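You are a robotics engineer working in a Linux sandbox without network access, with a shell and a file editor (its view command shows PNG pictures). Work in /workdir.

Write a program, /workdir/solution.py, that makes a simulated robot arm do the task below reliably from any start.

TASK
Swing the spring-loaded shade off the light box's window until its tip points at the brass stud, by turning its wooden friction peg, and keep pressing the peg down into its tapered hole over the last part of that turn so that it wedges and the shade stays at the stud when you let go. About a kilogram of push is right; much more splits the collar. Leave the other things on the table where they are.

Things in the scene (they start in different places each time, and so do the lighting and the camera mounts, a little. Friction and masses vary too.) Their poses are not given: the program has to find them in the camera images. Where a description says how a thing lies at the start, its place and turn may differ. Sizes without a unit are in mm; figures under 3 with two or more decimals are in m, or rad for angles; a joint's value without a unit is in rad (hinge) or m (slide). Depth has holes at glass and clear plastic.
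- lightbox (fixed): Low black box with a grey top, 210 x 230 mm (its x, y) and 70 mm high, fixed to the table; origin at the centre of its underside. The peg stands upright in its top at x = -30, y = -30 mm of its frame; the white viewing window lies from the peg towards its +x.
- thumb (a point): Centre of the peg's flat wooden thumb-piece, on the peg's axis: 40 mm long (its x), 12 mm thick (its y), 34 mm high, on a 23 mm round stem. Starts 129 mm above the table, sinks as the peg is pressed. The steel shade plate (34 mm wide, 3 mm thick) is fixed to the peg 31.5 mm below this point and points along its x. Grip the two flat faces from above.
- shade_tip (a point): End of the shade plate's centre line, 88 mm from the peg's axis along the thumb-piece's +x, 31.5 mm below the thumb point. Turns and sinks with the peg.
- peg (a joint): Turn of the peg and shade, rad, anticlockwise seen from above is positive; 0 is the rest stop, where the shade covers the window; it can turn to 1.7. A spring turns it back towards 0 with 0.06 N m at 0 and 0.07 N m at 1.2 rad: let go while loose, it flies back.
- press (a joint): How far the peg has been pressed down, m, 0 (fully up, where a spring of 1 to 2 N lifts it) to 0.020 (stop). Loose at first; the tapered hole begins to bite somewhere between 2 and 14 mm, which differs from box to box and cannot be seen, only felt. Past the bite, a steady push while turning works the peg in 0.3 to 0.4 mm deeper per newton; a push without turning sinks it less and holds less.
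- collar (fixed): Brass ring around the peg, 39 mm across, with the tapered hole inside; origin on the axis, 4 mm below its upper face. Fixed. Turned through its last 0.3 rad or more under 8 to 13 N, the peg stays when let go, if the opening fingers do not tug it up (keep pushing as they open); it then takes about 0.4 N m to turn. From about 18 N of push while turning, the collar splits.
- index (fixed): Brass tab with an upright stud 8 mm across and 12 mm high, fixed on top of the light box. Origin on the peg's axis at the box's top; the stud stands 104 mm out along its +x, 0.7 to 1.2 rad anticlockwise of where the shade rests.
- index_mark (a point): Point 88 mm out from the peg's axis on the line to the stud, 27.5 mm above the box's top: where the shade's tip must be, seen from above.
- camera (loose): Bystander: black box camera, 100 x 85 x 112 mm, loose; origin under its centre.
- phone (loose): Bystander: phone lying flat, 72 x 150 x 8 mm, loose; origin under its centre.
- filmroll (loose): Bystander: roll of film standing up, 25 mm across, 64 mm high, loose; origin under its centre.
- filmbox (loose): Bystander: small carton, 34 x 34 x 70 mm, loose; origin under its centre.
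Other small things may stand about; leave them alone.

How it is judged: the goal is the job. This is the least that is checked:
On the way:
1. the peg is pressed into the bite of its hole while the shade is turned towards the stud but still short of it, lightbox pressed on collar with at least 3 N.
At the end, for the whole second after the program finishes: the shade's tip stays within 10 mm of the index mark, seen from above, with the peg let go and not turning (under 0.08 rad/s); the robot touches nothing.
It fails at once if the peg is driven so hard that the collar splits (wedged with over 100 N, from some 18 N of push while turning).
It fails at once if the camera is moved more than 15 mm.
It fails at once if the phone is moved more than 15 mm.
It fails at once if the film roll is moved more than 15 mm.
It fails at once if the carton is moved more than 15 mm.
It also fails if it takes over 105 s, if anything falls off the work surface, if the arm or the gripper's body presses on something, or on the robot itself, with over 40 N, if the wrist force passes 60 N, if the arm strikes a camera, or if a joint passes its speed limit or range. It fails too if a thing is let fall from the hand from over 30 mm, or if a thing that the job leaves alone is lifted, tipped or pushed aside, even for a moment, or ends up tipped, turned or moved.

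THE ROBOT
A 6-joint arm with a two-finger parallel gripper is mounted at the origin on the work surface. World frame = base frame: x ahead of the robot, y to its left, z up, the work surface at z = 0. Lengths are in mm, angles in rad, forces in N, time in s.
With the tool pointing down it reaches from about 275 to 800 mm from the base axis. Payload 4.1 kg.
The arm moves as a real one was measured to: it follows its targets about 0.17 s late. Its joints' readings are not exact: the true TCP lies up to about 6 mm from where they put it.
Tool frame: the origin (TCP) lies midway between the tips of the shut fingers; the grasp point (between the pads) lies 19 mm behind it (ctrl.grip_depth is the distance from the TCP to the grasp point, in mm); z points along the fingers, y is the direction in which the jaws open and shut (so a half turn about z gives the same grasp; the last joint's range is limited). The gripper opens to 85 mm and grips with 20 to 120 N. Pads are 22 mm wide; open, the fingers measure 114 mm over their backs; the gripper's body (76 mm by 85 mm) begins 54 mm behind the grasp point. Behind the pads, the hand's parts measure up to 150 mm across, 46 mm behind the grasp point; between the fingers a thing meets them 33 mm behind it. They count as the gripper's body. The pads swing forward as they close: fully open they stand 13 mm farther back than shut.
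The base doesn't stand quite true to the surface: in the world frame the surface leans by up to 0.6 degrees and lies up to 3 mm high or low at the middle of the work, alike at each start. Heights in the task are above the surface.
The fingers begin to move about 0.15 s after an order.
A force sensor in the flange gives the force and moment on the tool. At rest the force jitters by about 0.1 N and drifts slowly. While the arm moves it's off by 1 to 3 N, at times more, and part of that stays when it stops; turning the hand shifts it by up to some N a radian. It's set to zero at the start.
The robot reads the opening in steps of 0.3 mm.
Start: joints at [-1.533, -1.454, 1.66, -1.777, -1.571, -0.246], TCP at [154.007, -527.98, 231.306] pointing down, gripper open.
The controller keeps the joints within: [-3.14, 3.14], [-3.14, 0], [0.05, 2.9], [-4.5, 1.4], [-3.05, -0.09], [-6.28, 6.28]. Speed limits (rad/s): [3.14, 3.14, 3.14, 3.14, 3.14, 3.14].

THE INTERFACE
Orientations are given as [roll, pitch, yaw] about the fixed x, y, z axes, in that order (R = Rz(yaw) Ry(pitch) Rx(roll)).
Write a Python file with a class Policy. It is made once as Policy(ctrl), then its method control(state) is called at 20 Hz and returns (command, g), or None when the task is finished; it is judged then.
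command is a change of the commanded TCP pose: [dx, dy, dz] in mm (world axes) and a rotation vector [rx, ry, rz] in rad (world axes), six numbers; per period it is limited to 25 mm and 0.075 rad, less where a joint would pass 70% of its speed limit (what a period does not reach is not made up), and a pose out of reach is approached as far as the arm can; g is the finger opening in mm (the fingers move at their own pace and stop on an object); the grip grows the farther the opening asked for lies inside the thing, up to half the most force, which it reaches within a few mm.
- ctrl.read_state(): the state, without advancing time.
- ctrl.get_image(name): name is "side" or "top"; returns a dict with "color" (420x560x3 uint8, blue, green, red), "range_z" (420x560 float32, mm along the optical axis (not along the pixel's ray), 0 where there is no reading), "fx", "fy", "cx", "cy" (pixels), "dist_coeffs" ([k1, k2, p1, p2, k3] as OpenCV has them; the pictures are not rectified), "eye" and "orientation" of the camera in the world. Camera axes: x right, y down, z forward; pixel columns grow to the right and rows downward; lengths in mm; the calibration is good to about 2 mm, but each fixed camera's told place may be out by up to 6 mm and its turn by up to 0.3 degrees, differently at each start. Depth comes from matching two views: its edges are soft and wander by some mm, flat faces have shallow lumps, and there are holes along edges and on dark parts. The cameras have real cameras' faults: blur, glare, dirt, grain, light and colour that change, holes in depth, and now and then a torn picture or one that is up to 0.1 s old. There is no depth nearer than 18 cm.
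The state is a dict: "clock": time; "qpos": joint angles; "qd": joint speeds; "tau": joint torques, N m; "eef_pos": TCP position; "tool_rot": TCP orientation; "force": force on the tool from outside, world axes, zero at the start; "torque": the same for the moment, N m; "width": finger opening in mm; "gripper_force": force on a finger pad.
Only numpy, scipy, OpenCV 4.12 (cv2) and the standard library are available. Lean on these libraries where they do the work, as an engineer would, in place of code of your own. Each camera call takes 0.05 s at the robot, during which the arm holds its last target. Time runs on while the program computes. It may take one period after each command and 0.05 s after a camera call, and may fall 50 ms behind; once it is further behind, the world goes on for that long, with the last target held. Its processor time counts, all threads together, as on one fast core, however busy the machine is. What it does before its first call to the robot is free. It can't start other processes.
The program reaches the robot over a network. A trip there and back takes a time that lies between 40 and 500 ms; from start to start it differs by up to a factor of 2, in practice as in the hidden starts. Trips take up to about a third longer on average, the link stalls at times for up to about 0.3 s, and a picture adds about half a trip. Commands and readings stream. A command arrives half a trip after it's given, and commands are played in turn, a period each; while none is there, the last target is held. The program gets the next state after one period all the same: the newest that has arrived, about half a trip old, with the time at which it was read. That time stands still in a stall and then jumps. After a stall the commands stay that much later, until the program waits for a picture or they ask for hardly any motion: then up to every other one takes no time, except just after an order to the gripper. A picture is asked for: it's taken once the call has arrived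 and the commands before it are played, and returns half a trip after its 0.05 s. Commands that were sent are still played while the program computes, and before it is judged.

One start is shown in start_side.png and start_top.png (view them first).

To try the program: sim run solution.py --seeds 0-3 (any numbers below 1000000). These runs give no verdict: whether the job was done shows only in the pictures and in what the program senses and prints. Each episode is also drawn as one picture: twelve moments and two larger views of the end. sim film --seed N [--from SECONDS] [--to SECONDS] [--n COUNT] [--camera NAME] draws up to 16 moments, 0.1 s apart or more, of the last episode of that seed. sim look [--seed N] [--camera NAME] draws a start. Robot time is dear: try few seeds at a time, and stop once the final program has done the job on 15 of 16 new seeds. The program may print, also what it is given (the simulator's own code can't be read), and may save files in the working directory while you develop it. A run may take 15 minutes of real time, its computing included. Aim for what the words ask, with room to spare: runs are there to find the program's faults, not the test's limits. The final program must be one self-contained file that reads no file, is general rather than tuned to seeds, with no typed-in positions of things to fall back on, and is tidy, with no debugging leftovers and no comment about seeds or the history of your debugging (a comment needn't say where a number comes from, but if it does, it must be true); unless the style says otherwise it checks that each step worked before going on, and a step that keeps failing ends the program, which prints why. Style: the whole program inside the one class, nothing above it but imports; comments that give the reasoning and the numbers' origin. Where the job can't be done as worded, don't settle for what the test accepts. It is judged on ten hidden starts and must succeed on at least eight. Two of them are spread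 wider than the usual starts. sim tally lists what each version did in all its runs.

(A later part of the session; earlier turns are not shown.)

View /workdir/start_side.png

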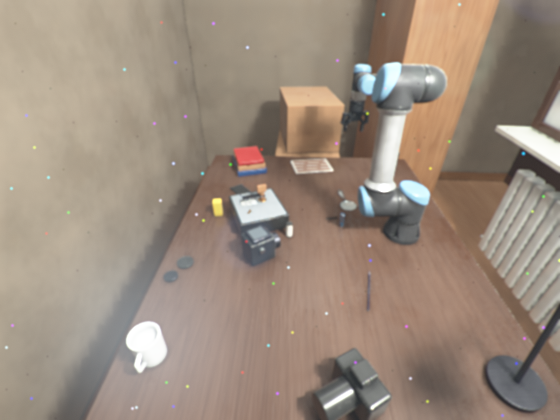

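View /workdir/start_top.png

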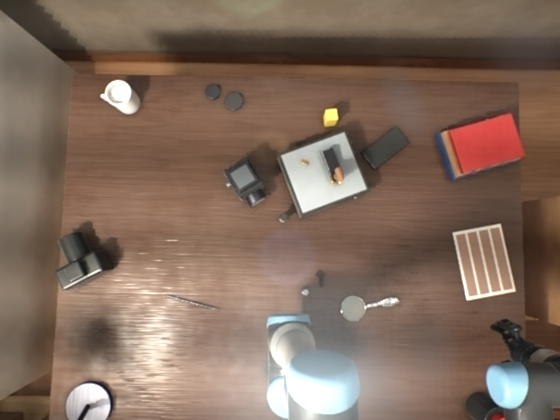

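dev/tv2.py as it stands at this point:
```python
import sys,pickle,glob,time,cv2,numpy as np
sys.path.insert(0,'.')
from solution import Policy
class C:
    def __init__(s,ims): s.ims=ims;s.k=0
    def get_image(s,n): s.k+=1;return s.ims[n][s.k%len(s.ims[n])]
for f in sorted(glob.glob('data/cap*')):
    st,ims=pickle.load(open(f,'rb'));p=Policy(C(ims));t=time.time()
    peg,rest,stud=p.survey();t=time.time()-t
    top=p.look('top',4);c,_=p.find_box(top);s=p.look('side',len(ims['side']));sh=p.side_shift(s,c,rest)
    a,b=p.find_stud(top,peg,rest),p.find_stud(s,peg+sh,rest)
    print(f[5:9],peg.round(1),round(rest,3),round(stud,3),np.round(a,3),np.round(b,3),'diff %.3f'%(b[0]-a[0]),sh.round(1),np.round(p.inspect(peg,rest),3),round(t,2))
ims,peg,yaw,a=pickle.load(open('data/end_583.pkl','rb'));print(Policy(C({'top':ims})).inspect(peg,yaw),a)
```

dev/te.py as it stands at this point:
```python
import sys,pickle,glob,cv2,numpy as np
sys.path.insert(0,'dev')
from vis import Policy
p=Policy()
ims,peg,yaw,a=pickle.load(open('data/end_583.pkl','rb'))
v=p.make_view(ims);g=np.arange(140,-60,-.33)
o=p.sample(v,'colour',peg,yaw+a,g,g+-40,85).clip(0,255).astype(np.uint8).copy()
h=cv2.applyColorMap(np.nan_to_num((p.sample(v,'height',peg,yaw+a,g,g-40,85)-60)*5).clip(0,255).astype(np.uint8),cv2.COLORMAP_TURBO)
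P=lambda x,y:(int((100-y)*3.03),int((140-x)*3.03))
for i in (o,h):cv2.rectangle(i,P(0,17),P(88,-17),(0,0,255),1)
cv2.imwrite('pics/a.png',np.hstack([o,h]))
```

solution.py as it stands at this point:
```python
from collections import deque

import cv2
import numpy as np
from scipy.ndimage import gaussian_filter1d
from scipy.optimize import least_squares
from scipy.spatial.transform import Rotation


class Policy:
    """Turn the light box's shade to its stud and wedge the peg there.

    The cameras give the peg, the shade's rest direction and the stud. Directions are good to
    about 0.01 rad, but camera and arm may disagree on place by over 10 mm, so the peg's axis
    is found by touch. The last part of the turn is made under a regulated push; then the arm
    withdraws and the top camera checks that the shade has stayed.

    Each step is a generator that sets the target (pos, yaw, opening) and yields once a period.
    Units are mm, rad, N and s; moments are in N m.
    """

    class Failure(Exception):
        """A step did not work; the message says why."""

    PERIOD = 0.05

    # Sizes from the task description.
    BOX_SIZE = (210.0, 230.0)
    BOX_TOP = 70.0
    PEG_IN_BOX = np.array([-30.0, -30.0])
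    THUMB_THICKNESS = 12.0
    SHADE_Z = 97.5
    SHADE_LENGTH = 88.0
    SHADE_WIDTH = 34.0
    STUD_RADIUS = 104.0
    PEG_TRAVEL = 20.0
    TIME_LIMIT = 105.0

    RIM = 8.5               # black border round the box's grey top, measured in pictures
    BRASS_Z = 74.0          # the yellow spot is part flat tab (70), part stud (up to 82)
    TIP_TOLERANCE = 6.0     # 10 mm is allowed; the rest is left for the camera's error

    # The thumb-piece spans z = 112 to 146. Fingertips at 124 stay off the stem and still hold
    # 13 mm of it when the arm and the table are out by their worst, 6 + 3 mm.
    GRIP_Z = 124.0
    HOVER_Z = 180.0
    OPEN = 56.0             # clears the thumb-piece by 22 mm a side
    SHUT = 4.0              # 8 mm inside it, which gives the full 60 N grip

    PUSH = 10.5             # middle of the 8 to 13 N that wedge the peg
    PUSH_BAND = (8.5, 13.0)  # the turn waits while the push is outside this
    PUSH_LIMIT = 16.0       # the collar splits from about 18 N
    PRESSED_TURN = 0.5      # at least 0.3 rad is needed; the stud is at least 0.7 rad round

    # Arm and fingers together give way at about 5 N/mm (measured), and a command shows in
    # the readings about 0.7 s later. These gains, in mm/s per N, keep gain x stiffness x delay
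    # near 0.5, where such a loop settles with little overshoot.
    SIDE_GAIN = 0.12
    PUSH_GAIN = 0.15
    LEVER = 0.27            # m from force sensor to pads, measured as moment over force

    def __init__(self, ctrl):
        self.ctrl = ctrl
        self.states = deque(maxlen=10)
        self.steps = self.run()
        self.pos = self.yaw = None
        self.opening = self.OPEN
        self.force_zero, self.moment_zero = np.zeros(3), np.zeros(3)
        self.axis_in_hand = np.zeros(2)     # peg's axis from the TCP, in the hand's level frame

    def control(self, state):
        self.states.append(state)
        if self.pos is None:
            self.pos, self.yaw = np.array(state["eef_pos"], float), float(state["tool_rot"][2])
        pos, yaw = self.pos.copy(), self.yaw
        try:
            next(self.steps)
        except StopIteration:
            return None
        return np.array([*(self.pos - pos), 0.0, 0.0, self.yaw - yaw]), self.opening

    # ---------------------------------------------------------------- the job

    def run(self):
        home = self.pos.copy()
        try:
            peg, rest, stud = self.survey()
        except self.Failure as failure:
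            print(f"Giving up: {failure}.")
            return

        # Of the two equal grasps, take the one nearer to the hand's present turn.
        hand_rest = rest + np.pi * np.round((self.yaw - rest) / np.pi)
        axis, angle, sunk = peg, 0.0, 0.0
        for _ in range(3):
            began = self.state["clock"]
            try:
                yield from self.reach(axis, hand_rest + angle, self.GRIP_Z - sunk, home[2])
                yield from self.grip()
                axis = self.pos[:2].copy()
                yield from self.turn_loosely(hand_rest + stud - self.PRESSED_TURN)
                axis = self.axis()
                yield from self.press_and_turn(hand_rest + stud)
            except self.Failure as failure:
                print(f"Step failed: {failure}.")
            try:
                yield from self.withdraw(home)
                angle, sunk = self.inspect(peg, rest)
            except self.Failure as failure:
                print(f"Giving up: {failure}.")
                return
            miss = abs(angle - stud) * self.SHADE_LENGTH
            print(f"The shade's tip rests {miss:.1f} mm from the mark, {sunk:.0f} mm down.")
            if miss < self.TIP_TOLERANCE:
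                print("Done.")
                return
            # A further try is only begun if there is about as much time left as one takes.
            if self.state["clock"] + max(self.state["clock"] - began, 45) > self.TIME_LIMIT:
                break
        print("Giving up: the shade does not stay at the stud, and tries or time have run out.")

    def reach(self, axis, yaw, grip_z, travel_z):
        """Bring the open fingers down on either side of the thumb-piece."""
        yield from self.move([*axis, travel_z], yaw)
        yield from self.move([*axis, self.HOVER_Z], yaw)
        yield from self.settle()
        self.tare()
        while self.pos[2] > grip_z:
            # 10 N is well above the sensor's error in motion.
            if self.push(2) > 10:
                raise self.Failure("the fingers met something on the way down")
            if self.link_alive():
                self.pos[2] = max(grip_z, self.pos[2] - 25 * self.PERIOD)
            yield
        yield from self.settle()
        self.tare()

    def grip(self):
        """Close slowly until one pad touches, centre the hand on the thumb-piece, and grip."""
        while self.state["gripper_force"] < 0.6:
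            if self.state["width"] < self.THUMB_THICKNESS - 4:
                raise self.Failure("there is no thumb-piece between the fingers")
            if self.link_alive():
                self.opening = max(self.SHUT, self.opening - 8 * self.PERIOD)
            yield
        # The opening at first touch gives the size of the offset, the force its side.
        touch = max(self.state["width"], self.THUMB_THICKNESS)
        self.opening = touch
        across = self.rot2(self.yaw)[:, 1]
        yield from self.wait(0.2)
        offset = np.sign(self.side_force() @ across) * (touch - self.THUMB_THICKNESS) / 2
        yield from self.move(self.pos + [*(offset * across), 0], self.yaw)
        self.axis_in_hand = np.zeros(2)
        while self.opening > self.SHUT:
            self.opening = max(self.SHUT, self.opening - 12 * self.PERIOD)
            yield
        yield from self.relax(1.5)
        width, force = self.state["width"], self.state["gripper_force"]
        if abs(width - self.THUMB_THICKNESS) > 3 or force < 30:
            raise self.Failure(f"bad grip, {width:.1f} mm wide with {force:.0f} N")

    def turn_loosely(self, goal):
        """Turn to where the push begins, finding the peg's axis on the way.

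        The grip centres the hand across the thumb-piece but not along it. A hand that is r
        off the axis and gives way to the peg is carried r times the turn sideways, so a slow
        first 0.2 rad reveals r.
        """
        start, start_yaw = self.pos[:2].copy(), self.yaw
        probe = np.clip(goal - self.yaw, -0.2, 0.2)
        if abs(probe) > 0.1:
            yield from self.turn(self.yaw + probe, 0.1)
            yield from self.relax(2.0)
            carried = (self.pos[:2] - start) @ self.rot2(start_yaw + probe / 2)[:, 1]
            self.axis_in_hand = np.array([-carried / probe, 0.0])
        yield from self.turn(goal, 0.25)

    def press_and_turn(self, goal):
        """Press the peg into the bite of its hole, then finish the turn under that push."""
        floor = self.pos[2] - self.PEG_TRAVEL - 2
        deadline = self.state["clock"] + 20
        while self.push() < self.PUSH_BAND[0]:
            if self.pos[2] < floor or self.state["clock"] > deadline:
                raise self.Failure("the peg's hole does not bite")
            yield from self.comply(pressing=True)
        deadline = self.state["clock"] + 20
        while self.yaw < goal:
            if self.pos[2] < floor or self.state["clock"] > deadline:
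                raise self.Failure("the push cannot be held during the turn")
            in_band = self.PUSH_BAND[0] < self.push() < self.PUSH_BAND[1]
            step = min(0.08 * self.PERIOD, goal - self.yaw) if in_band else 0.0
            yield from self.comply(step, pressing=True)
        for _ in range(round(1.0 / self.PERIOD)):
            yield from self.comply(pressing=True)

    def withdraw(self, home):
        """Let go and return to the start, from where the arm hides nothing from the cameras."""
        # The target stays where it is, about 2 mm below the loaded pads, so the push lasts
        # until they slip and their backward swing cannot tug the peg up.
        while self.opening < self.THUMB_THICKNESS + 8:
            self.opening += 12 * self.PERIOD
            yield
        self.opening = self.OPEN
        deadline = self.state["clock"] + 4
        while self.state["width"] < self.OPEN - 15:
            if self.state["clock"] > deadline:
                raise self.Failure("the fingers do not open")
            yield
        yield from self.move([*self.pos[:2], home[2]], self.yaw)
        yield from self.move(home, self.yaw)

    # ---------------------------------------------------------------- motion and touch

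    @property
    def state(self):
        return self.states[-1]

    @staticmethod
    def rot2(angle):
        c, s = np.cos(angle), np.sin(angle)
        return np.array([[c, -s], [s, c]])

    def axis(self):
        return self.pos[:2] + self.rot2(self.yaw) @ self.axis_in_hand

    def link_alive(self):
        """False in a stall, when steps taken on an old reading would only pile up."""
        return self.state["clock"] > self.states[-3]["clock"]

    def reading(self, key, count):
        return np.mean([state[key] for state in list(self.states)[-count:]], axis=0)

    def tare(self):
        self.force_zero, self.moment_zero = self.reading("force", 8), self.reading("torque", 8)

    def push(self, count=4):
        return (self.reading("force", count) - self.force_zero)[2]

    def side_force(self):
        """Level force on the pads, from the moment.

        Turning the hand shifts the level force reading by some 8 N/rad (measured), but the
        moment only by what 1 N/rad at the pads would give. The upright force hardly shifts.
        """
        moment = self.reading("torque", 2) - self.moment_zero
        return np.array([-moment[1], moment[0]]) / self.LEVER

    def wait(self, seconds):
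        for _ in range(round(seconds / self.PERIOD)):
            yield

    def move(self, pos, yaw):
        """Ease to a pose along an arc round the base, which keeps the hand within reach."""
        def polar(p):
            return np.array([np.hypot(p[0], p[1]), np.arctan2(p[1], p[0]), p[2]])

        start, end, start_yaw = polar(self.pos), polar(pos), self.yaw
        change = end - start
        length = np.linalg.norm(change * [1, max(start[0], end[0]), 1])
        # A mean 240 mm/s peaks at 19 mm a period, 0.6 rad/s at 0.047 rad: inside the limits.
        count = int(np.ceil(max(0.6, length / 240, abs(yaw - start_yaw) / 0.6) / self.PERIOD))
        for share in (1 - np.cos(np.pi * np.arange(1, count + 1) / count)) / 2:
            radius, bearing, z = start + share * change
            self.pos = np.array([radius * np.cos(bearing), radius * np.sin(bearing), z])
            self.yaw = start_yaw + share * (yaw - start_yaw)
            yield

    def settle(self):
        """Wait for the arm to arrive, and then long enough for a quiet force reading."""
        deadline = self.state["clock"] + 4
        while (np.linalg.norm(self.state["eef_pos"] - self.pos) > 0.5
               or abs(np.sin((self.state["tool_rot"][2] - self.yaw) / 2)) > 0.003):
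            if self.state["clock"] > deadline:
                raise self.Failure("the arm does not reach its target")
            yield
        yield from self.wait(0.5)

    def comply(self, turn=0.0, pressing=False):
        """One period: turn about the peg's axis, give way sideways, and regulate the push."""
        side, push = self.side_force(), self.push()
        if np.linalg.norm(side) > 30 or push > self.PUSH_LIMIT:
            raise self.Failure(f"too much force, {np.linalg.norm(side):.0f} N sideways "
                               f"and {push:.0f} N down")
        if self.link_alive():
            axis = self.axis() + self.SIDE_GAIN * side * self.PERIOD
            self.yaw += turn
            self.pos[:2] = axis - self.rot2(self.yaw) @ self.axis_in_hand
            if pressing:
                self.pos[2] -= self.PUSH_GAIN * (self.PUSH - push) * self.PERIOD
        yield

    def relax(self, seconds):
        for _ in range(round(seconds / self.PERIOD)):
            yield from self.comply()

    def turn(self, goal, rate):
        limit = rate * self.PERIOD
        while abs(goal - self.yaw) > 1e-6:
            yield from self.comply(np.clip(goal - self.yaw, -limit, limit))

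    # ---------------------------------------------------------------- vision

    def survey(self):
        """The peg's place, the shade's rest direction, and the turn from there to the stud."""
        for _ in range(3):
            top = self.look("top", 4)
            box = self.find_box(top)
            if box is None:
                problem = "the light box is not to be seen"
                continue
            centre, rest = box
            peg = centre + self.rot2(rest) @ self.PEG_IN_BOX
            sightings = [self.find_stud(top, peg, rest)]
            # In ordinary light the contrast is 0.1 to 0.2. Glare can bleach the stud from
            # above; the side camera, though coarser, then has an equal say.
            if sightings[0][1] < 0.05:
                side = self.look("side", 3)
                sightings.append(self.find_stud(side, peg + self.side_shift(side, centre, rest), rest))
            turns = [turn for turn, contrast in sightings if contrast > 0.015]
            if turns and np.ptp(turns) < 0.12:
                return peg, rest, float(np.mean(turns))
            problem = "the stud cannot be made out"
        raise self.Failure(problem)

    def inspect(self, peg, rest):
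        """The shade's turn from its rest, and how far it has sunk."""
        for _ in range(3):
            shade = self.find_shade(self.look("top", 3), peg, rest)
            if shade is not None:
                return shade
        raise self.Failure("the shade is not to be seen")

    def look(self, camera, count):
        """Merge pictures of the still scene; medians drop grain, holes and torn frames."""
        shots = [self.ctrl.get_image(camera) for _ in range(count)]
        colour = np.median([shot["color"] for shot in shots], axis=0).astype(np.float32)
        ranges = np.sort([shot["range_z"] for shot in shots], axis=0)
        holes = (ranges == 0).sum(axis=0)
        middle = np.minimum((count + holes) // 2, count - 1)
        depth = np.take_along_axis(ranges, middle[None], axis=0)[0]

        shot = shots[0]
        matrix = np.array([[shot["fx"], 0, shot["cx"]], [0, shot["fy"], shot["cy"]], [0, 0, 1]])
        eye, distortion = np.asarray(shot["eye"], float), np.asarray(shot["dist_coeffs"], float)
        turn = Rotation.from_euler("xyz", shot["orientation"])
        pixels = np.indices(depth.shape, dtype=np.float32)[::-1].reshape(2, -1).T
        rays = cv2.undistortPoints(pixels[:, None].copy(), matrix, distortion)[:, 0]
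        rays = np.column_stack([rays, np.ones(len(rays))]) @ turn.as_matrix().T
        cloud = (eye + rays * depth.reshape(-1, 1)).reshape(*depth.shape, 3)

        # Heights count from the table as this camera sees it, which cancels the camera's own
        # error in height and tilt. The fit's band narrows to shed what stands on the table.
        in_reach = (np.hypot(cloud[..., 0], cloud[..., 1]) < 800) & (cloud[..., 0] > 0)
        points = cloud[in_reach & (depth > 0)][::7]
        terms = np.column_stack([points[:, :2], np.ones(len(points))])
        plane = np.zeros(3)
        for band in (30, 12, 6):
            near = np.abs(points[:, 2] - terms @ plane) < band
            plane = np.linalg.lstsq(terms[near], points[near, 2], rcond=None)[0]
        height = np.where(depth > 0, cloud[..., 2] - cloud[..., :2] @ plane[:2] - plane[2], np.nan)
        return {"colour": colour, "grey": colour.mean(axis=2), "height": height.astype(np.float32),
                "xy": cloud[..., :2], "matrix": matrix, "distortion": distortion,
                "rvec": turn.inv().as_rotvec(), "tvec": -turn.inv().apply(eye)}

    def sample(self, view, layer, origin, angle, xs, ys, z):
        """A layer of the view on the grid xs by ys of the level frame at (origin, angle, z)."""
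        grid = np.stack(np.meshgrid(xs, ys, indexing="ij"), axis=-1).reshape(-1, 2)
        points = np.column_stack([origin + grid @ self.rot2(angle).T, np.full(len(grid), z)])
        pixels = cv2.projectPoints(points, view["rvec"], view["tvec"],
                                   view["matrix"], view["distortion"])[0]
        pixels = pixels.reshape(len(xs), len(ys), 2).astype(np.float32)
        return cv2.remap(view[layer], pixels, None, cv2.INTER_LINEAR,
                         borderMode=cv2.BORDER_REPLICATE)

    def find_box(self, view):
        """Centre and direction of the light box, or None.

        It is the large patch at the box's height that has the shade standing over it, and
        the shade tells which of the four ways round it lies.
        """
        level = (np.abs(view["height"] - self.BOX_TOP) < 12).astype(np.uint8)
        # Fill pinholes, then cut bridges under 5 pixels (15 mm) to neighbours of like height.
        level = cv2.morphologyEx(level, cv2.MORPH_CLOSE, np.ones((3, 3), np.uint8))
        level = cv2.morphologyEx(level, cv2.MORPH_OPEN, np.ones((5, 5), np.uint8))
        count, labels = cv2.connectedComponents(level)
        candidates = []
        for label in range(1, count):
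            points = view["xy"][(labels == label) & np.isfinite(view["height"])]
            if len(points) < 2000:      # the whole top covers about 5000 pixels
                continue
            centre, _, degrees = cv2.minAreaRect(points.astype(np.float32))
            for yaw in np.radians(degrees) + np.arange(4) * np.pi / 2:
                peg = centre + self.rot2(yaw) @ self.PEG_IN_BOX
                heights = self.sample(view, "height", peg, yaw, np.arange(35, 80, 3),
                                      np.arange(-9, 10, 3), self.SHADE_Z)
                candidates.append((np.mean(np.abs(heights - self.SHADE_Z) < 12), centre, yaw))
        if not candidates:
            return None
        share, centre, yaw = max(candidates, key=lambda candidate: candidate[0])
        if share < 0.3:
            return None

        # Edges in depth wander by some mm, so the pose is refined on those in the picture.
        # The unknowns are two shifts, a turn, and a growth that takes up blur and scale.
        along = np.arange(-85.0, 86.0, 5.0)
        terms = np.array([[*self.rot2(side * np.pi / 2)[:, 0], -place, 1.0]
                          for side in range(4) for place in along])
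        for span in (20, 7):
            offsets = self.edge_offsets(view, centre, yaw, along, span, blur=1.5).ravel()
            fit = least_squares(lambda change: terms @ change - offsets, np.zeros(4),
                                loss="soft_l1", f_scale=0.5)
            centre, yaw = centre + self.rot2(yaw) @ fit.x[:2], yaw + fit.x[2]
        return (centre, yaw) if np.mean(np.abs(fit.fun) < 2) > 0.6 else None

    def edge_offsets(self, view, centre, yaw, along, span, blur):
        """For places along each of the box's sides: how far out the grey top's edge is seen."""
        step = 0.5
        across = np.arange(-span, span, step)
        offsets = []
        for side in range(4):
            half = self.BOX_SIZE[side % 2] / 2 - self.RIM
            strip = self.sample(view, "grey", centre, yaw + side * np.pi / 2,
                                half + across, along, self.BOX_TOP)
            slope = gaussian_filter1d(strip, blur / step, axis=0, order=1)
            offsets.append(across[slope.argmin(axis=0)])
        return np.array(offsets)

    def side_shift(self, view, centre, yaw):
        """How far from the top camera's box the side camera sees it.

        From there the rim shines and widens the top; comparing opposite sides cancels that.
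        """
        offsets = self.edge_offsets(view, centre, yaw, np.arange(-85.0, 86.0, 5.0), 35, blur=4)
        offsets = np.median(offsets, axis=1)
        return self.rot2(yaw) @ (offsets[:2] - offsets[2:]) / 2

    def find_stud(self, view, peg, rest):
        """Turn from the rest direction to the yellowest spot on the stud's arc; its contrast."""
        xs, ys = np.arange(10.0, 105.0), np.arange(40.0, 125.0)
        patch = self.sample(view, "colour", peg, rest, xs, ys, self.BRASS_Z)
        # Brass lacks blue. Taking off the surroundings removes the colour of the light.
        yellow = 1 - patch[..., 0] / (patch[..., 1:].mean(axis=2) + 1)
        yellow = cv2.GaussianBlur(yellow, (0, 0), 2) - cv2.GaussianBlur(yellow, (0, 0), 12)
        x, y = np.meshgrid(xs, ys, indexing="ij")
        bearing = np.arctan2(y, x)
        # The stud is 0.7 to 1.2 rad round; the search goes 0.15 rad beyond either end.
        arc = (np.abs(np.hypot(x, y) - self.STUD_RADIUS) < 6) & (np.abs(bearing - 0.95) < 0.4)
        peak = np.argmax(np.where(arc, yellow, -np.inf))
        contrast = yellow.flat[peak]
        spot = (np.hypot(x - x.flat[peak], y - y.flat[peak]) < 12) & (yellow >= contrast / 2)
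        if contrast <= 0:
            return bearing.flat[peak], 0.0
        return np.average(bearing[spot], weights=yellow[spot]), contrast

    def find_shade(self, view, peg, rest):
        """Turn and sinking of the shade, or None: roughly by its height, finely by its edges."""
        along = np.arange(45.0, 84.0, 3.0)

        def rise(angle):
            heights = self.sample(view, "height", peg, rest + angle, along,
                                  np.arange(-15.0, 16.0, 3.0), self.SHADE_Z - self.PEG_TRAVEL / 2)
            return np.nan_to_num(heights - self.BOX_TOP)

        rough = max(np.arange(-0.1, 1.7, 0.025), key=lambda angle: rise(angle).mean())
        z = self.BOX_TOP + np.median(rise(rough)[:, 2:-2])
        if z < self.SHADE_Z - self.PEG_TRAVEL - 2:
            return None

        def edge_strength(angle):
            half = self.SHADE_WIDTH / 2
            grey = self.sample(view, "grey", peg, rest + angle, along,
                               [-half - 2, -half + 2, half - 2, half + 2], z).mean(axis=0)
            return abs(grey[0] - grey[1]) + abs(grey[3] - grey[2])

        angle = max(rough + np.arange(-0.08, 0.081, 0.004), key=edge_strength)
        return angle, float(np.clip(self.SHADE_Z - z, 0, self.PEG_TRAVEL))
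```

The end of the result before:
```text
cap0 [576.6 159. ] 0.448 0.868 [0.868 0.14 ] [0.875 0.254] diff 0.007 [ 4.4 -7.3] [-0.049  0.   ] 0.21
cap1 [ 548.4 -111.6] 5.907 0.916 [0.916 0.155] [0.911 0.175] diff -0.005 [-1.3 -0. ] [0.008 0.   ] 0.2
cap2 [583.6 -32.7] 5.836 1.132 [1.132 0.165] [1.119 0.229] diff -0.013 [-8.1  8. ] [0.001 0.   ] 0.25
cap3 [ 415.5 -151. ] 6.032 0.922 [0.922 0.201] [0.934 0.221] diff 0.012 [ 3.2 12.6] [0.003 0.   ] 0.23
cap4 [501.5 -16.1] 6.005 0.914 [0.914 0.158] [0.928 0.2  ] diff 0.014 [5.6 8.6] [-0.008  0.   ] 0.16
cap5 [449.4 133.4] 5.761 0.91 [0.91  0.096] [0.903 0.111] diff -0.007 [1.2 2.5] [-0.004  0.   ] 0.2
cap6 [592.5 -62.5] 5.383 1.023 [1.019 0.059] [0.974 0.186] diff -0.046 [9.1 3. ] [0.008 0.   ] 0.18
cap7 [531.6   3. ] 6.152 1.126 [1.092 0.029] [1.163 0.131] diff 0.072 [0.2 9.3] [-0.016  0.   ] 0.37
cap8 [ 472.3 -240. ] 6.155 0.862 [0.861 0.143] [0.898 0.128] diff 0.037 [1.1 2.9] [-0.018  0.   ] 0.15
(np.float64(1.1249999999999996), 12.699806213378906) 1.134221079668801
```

```bash
cd /workdir; cat > dev/mk.sh <<'E'
sed 's/^class Policy:/class Base:/' solution.py > dev/logged.py
cat >> dev/logged.py <<'P'

import pickle
class Policy(Base):
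    def __init__(s,c):
        super().__init__(c);s.log=[];s.views=[];s.sv=None
    def survey(s):
        s.sv=super().survey();print('survey',s.sv);return s.sv
    def look(s,c,n):
        v=super().look(c,n);s.views.append((c,v));return v
    def control(s,st):
        r=super().control(st)
        if r is None:
            k=int(s.sv[0][0]);print('log',k)
            pickle.dump(s.log,open('/workdir/data/run_%d.pkl'%k,'wb'));pickle.dump((s.sv,s.views),open('/workdir/data/views_%d.pkl'%k,'wb'));return r
        tag=s.steps.gi_yieldfrom.gi_code.co_name
        if s.log and s.log[-1][0]!=tag: print('%.1f'%st['clock'],tag,'pos',s.pos.round(1),'axis_in_hand',s.axis_in_hand.round(1),'push %.1f'%s.push(),'side',s.side_force().round(1))
        s.log.append((tag,st,s.pos.copy(),s.yaw,s.opening,s.push(),s.side_force()))
        return r
P
E
sh dev/mk.sh; sim run dev/logged.py --seeds 1-3;  sim run dev/logged.py --seeds 18
```

```text
seed 1: ran (45.98 s, 0.17 s of it while the program computed)
  peaks (forces smoothed over 0.04 s; joint_speed as a share of its limit): {'wrist_N': 10.91, 'joint_speed': 0.38}
  printed:
    survey (array([576.55789026, 158.97467017]), np.float64(0.4478307777572274), 0.8678809078817846)
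    10.1 grip pos [576.6 159.  124. ] axis_in_hand [0. 0.] push -0.1 side [-0.  0.]
    18.2 turn_loosely pos [581.5 148.6 124. ] axis_in_hand [0. 0.] push 0.1 side [ 0.2 -0.9]
    22.9 press_and_turn pos [581.8 148.  123.9] axis_in_hand [-1.9  0. ] push 0.6 side [-0.1 -0. ]
    36.9 withdraw pos [581.7 147.6 114.7] axis_in_hand [-1.9  0. ] push 10.1 side [-0.4  0. ]
    The shade's tip rests 2.3 mm from the mark, 8 mm down.
    Done.
    log 576
seed 2: ran (47.34 s, 0.12 s of it while the program computed)
  peaks (forces smoothed over 0.04 s; joint_speed as a share of its limit): {'wrist_N': 11.61, 'joint_speed': 0.25}
  printed:
    survey (array([ 415.54506075, -151.02911295]), np.float64(6.031933836602203), 0.9219621341267149)
    8.7 grip pos [ 415.5 -151.   124. ] axis_in_hand [0. 0.] push -0.0 side [-0. -0.]
    17.4 turn_loosely pos [ 414.6 -154.4  124. ] axis_in_hand [0. 0.] push 0.3 side [-0.3 -0.6]
    22.3 press_and_turn pos [ 414.7 -152.7  123.9] axis_in_hand [-3.8  0. ] push 0.9 side [-0.1  0.5]
    39.9 withdraw pos [ 413.4 -150.2  111.6] axis_in_hand [-3.8  0. ] push 10.3 side [-0.6  0.6]
    The shade's tip rests 0.5 mm from the mark, 11 mm down.
    Done.
    log 415
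seed 3: ran (45.25 s, 0.19 s of it while the program computed)
  peaks (forces smoothed over 0.04 s; joint_speed as a share of its limit): {'wrist_N': 11.34, 'joint_speed': 0.21}
  printed:
    survey (array([ 548.44836378, -111.56211617]), np.float64(5.907128164705791), 0.9164690821328269)
    10.1 grip pos [ 548.4 -111.6  124. ] axis_in_hand [0. 0.] push -0.0 side [-0. -0.]
    19.3 turn_loosely pos [ 549.3 -109.3  124. ] axis_in_hand [0. 0.] push 1.1 side [0.1 0.9]
    24.2 press_and_turn pos [ 549.4 -108.9  123.9] axis_in_hand [-0.8  0. ] push 0.6 side [-0.  -0.1]
    36.5 withdraw pos [ 548.8 -108.5  117.3] axis_in_hand [-0.8  0. ] push 9.7 side [ 0.2 -0.2]
    The shade's tip rests 0.7 mm from the mark, 4 mm down.
    Done.
    log 548
seed 1 drawn, picture: /workdir/pics/film_13_1.png
seed 2 drawn, picture: /workdir/pics/film_13_2.png
seed 3 drawn, picture: /workdir/pics/film_13_3.png
3 run
seed 18: ran (56.25 s)
  peaks (forces smoothed over 0.04 s; joint_speed as a share of its limit): {'wrist_N': 11.79, 'joint_speed': 0.24}
  printed:
    survey (array([531.61446783,   2.99238506]), np.float64(6.151197752964414), 1.1276628103839998)
    12.0 grip pos [531.6   3.  124. ] axis_in_hand [0. 0.] push -0.1 side [-0. -0.]
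    20.9 turn_loosely pos [ 5.311e+02 -4.000e-01  1.240e+02] axis_in_hand [0. 0.] push 1.3 side [-0.2 -0.4]
    26.6 press_and_turn pos [531.3  -1.4 123.9] axis_in_hand [1.8 0. ] push 0.3 side [-0.   0.1]
    47.5 withdraw pos [531.3  -1.8 107.2] axis_in_hand [1.8 0. ] push 10.3 side [-0.2  0.1]
    The shade's tip rests 5.3 mm from the mark, 16 mm down.
    Done.
    log 531
seed 18 drawn, picture: /workdir/pics/film_14_18.png
1 run
```

```bash
cd /workdir; python3 dev/plot.py data/run_576.pkl; cat > dev/ends.py <<'E'
import sys,pickle,cv2,numpy as np
sys.path.insert(0,'.')
from solution import Policy
p=Policy(None);out=[]
for k in sys.argv[1:]:
    (peg,rest,a),V=pickle.load(open('data/views_%s.pkl'%k,'rb'));v=V[-1][1]
    ang,sunk=p.find_shade(v,peg,rest)
    gx=np.arange(130,-30,-.4);gy=np.arange(48,-48,-.4);col=[]
    for z in (97.5-sunk,74):
        o=p.sample(v,'colour',peg,rest+a,gx,gy,z).clip(0,255).astype(np.uint8).copy()
        if z==74:o=(255*(o/255.)**3).astype(np.uint8)[:150]
        P=lambda x,y:(int((48-y)*2.5),int((130-x)*2.5))
        if z!=74:cv2.rectangle(o,P(0,17),P(88,-17),(0,0,255),1);cv2.putText(o,k,(2,15),0,.5,(0,0,255))
        else: cv2.line(o,P(130,0),P(118,0),(0,0,255));cv2.line(o,P(90,0),P(80,0),(0,0,255))
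        col.append(o)
    out.append(np.vstack(col[::-1]))
    L=pickle.load(open('data/run_%s.pkl'%k,'rb'))
    t=[i for i,l in enumerate(L) if l[0]=='press_and_turn'];e=t[-1]
    yaw=np.unwrap([l[1]['tool_rot'][2] for l in L]);pu=np.array([l[5] for l in L])
    last=[i for i in t if yaw[i]>yaw[e]-.3]
    free=[i for i in range(e,len(L)) if L[i][1]['gripper_force']<.05 and L[i][1]['width']>14][:12]
    print(k,'stud %.2f miss %+.1f'%(a,(ang-a)*88),'push last .3: %.1f %.1f %.1f'%(pu[last].min(),pu[last].mean(),pu[last].max()),'after release %.1f min %.1f'%(pu[free[4:]].mean(),pu[e:free[-1]].min()),'max side %.1f'%max(np.linalg.norm(l[6]) for l in L if l[0] in('grip','turn_loosely','press_and_turn')),'offset',(L[e][2][:2]-peg).round(1))
while len(out)>8 and len(out)%8: out.append(out[0]*0)
cv2.imwrite('pics/a.png',np.vstack([np.hstack(out[i:i+8]) for i in range(0,len(out),8)]))
E
python3 dev/ends.py 576 415 548 531
```

View /workdir/pics/a.png

View /workdir/pics/p.png

View /workdir/pics/film_14_18.png

```text
576 stud 0.87 miss -2.3 push last .3: 9.0 9.8 10.8 after release -0.8 min -0.8 max side 8.0 offset [  5.2 -11.4]
415 stud 0.92 miss -0.5 push last .3: 8.9 9.8 10.6 after release -0.3 min -0.5 max side 9.2 offset [-2.2  0.8]
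548 stud 0.92 miss -0.7 push last .3: 8.0 9.7 11.4 after release -0.4 min -0.6 max side 12.0 offset [0.3 3.1]
531 stud 1.13 miss -5.3 push last .3: 8.7 10.0 11.5 after release 0.7 min 0.5 max side 10.0 offset [-0.3 -4.8]
```

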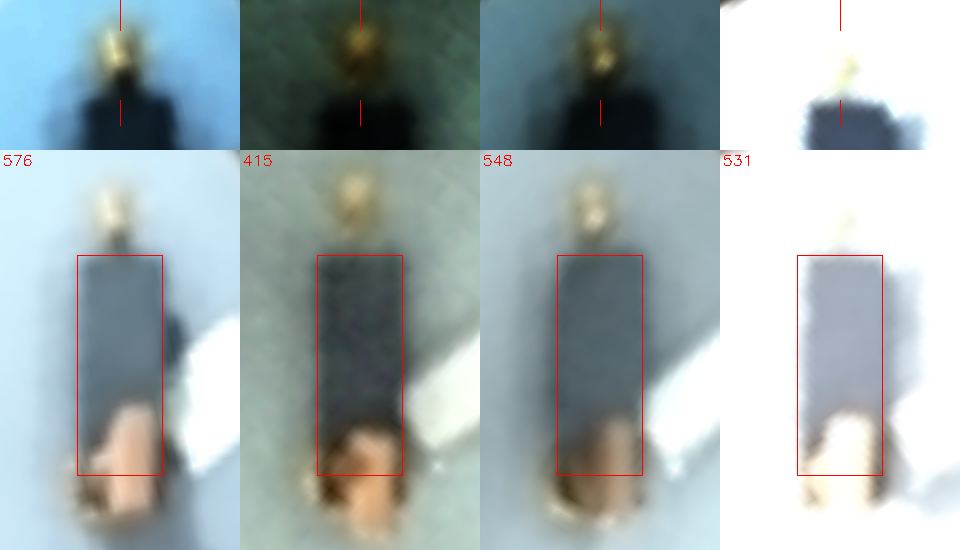

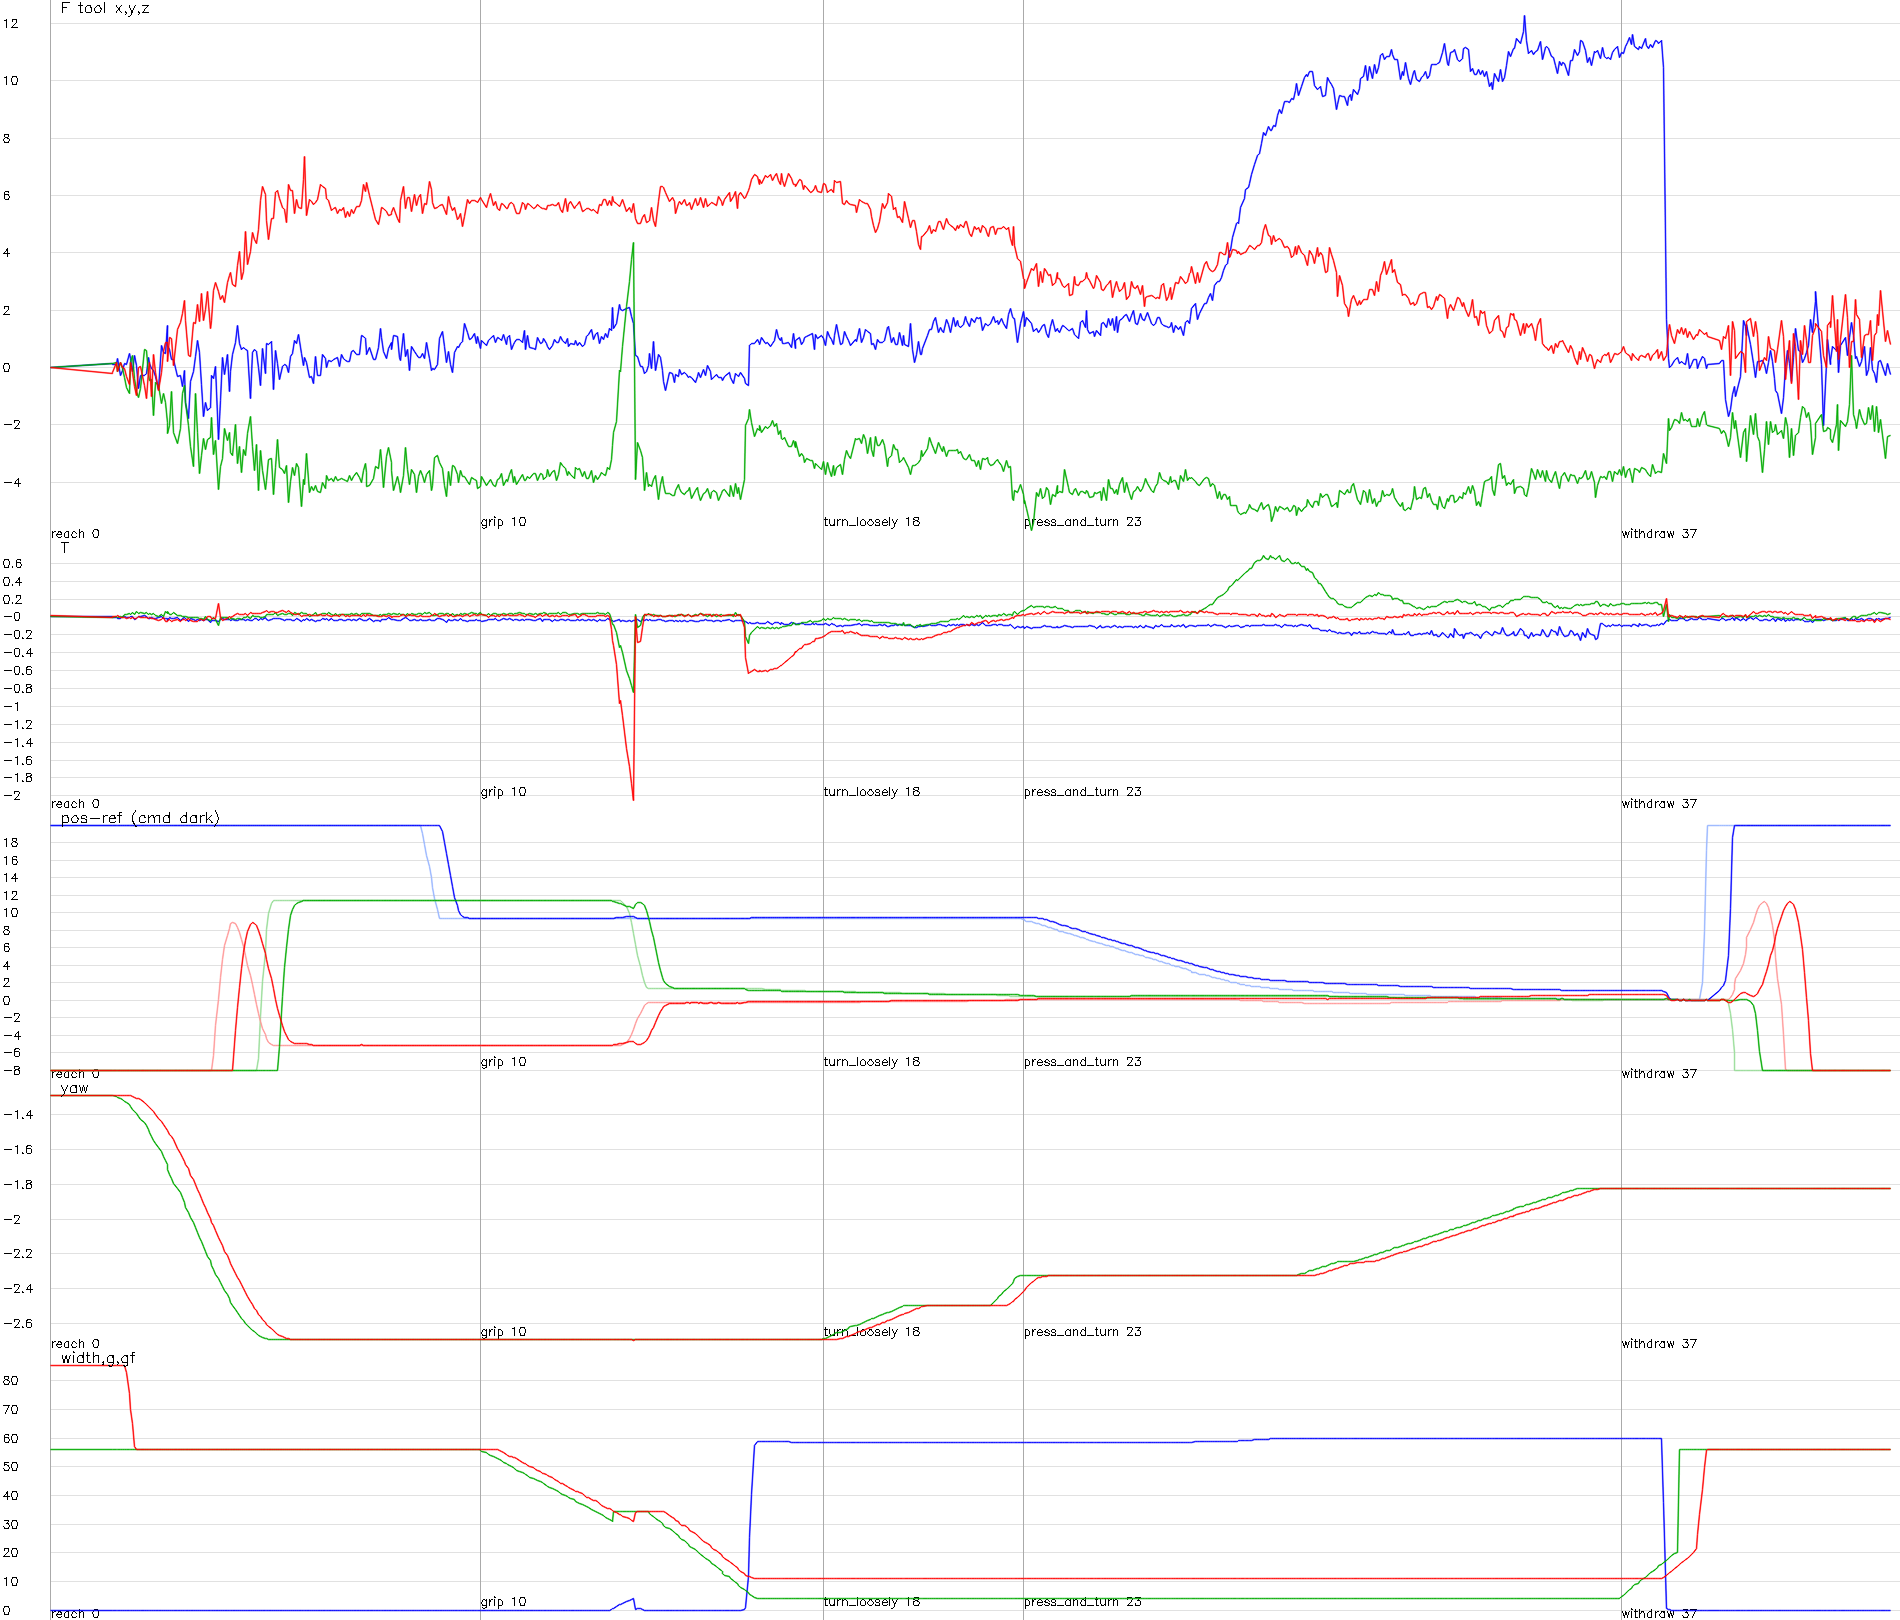

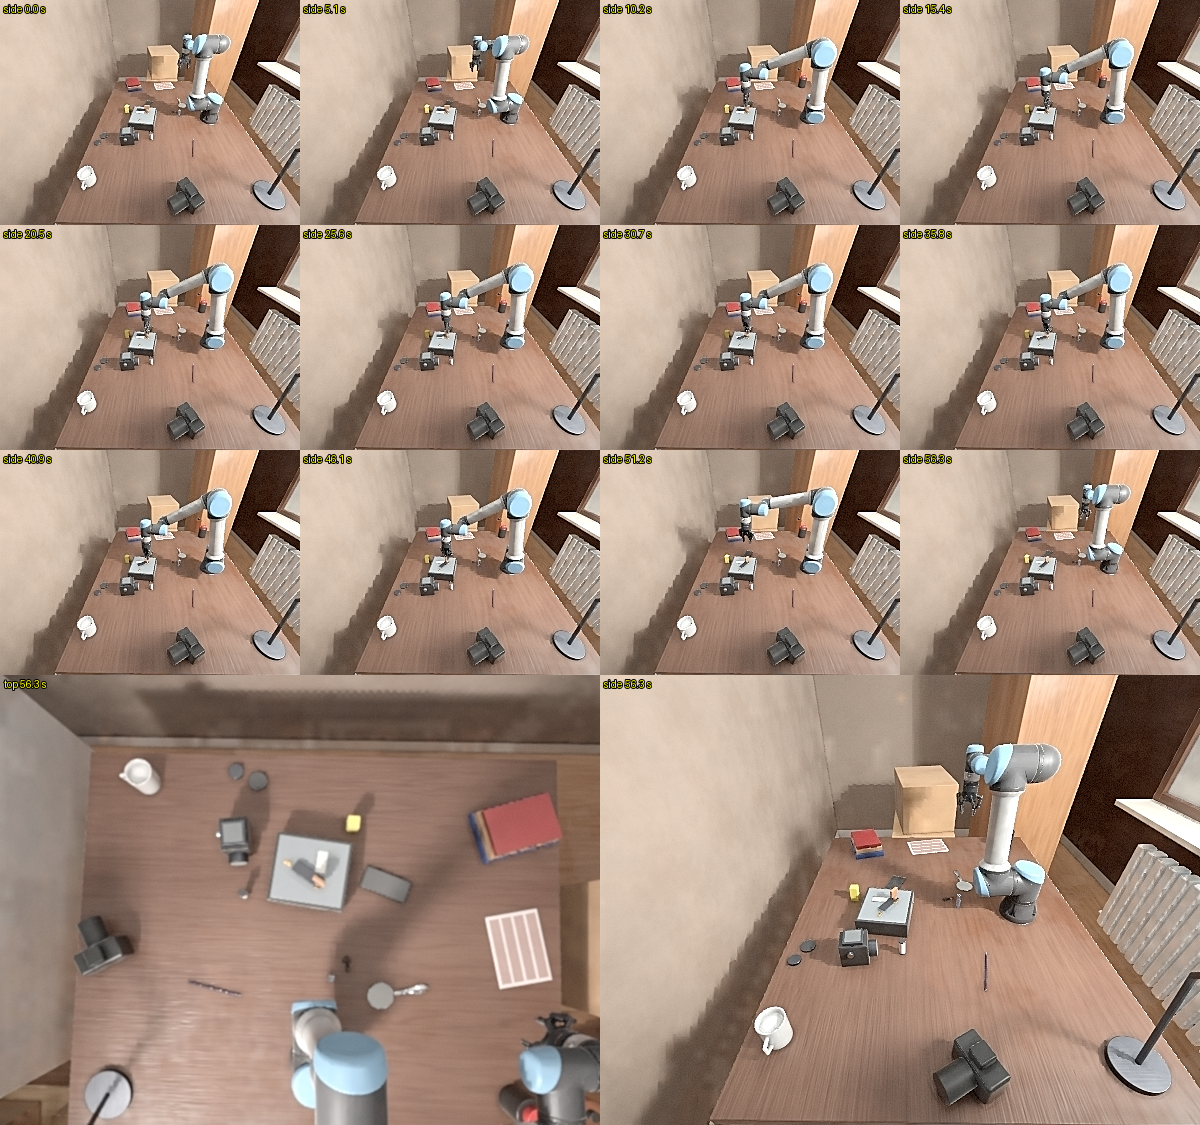

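```bash
cd /workdir; python3 - <<'E'
s=open('solution.py').read()
a=s.index("        def edge_strength(angle):")
s=s[:a]+'''        # Each long edge is found by itself; glare eats into both, which their mean cancels.
        step = 0.25
        across = np.arange(-25.0, 25.0, step)
        grey = self.sample(view, "grey", peg, rest + rough, along, across, z).mean(axis=0)
        slope = np.abs(gaussian_filter1d(grey, 1 / step, order=1))
        edges = [across[np.argmax(slope * (np.abs(across - side * self.SHADE_WIDTH / 2) < 5))]
                 for side in (-1, 1)]
        angle = rough + np.mean(edges) / along.mean()
        return max(angle, 0.0), float(np.clip(self.SHADE_Z - z, 0, self.PEG_TRAVEL))
'''
open('solution.py','w').write(s)
E
python3 dev/ends.py 576 415 548 531; python3 dev/tv2.py | cut -c1-5,75-
sh dev/mk.sh
cp dev/logged.py dev/t1.py; cat >> dev/t1.py <<'E'
L=Policy
class Policy(L):
    n=0
    def press_and_turn(s,goal):
        s.n+=1
        if s.n==1: yield from s.turn(goal,.25)
        else: yield from super().press_and_turn(goal)
    def inspect(s,peg,rest):
        r=super().inspect(peg,rest);print('inspect',r,s.ctrl.read_state()['clock'])
        if s.n==2:
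            for k in range(6): print('  creep',super().inspect(peg,rest),s.ctrl.read_state()['clock'])
        return r
E
cp dev/logged.py dev/t2.py; cat >> dev/t2.py <<'E'
L=Policy
class Policy(L):
    n=0
    def press_and_turn(s,goal):
        s.n+=1
        yield from super().press_and_turn(goal-(.15 if s.n==1 else 0))
E
sim run dev/t1.py --seeds 4; sim run dev/t2.py --seeds 5
```

```text
576 stud 0.87 miss -4.5 push last .3: 9.0 9.8 10.8 after release -0.8 min -0.8 max side 8.0 offset [  5.2 -11.4]
415 stud 0.92 miss -0.5 push last .3: 8.9 9.8 10.6 after release -0.3 min -0.5 max side 9.2 offset [-2.2  0.8]
548 stud 0.92 miss -0.1 push last .3: 8.0 9.7 11.4 after release -0.4 min -0.6 max side 12.0 offset [0.3 3.1]
531 stud 1.13 miss -5.9 push last .3: 8.7 10.0 11.5 after release 0.7 min 0.5 max side 10.0 offset [-0.3 -4.8]
cap0 4 -7.3] [0. 0.] 0.33
cap1 -1.3 -0. ] [0.01 0.  ] 0.26
cap2 .1  8. ] [0.001 0.   ] 0.23
cap3 3.2 12.6] [0. 0.] 0.17
cap4  8.6] [0. 0.] 0.22
cap5  2.5] [0. 0.] 0.2
cap6 1 3. ] [0.016 0.   ] 0.16
cap7  9.3] [0. 0.] 0.36
cap8 .1 2.9] [0. 0.] 0.14
(np.f
seed 4: stopped at 92.38 s: the program stopped with an error, or used up its computing time (92.38 s, 0.16 s of it while the program computed)
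  peaks (forces smoothed over 0.04 s; joint_speed as a share of its limit): {'wrist_N': 11.7, 'joint_speed': 0.37}
  printed:
    Traceback (most recent call last):
      File "/workdir/dev/t1.py", line 491, in control
        pickle.dump(s.log,open('/workdir/data/run_%d.pkl'%k,'wb'));pickle.dump((s.sv,s.views),open('/workdir/data/views_%d.pkl'%k,'wb'));return r
                                                                   ~~~~~~~~~~~^^^^^^^^^^^^^^^^^^^^^^^^^^^^^^^^^^^^^^^^^^^^^^^^^^^^^^^^^^
    OSError: [Errno 27] File too large
    survey (array([501.5033713 , -16.06729733]), np.float64(6.005149972249314), 0.9140172012995544)
    10.0 grip pos [501.5 -16.1 124. ] axis_in_hand [0. 0.] push 0.0 side [0. 0.]
    19.1 turn_loosely pos [501.6 -15.6 124. ] axis_in_hand [0. 0.] push 0.9 side [0. 1.]
    24.0 press_and_turn pos [501.4 -18.1 124. ] axis_in_hand [5.6 0. ] push 0.6 side [ 0. -1.]
    26.0 withdraw pos [502.5 -20.9 124. ] axis_in_hand [5.6 0. ] push 0.9 side [ 0.9 -1.5]
    inspect (0.0, 0.0) 33.4833
    The shade's tip rests 80.4 mm from the mark, 0 mm down.
    31.6 reach pos [ 154.5 -527.8  231.3] axis_in_hand [5.6 0. ] push -1.1 side [0.2 0.1]
    41.6 grip pos [506.9 -17.3 124. ] axis_in_hand [5.6 0. ] push -0.1 side [-0.  0.]
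    50.7 turn_loosely pos [506.9 -17.  124. ] axis_in_hand [0. 0.] push 0.9 side [-0.1  0.3]
    55.5 press_and_turn pos [506.9 -17.5 123.9] axis_in_hand [1. 0.] push 1.0 side [ 0.1 -0. ]
    74.6 withdraw pos [506.6 -17.7 111.8] axis_in_hand [1. 0.] push 11.2 side [-0.5  0.2]
    inspect (np.float64(0.886111111111111), 9.502883911132812) 82.1833
      creep (np.float64(0.8900793650793649), 8.814292907714844) 83.8167
      creep (np.float64(0.8880952380952379), 9.288398742675781) 85.5083
      creep (np.float64(0.8869047619047616), 9.40985107421875) 87.1
      creep (np.float64(0.886111111111111), 9.6612548828125) 88.8417
      creep (np.float64(0.886111111111111), 9.71844482421875) 90.5833
      creep (np.float64(0.8880952380952379), 8.656410217285156) 92.225
    The shade's tip rests 2.5 mm from the mark, 10 mm down.
    Done.
    log 501
seed 4 drawn, picture: /workdir/pics/film_15_4.png
1 run
seed 5: ran (89.05 s, 0.51 s of it while the program computed)
  peaks (forces smoothed over 0.04 s; joint_speed as a share of its limit): {'wrist_N': 15.23, 'joint_speed': 0.23}
  printed:
    survey (array([449.40931129, 133.40976957]), np.float64(5.760601877793267), 0.9098260694655158)
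    10.8 grip pos [449.4 133.4 124. ] axis_in_hand [0. 0.] push -0.0 side [-0. -0.]
    19.8 turn_loosely pos [449.4 133.5 124. ] axis_in_hand [0. 0.] push 1.1 side [-0.2  0.1]
    24.6 press_and_turn pos [449.  132.4 123.9] axis_in_hand [2.8 0. ] push 0.9 side [-0.  -0.5]
    36.0 withdraw pos [448.6 131.3 118.3] axis_in_hand [2.8 0. ] push 11.2 side [-0.7  0.1]
    The shade's tip rests 17.7 mm from the mark, 4 mm down.
    42.4 reach pos [ 154.4 -527.8  231.3] axis_in_hand [2.8 0. ] push -0.7 side [-0.5 -0.7]
    52.8 grip pos [451.8 132.1 120.1] axis_in_hand [2.8 0. ] push -0.0 side [ 0. -0.]
    62.1 turn_loosely pos [451.6 132.3 120.1] axis_in_hand [0. 0.] push 2.1 side [ 0.  -0.2]
    66.5 press_and_turn pos [451.5 132.4 120.1] axis_in_hand [0.4 0. ] push 3.8 side [-0.1  0.3]
    79.6 withdraw pos [451.  132.1 118.8] axis_in_hand [0.4 0. ] push 9.2 side [ 0.7 -0.1]
    The shade's tip rests 4.5 mm from the mark, 4 mm down.
    Done.
    log 449
seed 5 drawn, picture: /workdir/pics/film_16_5.png
1 run
```

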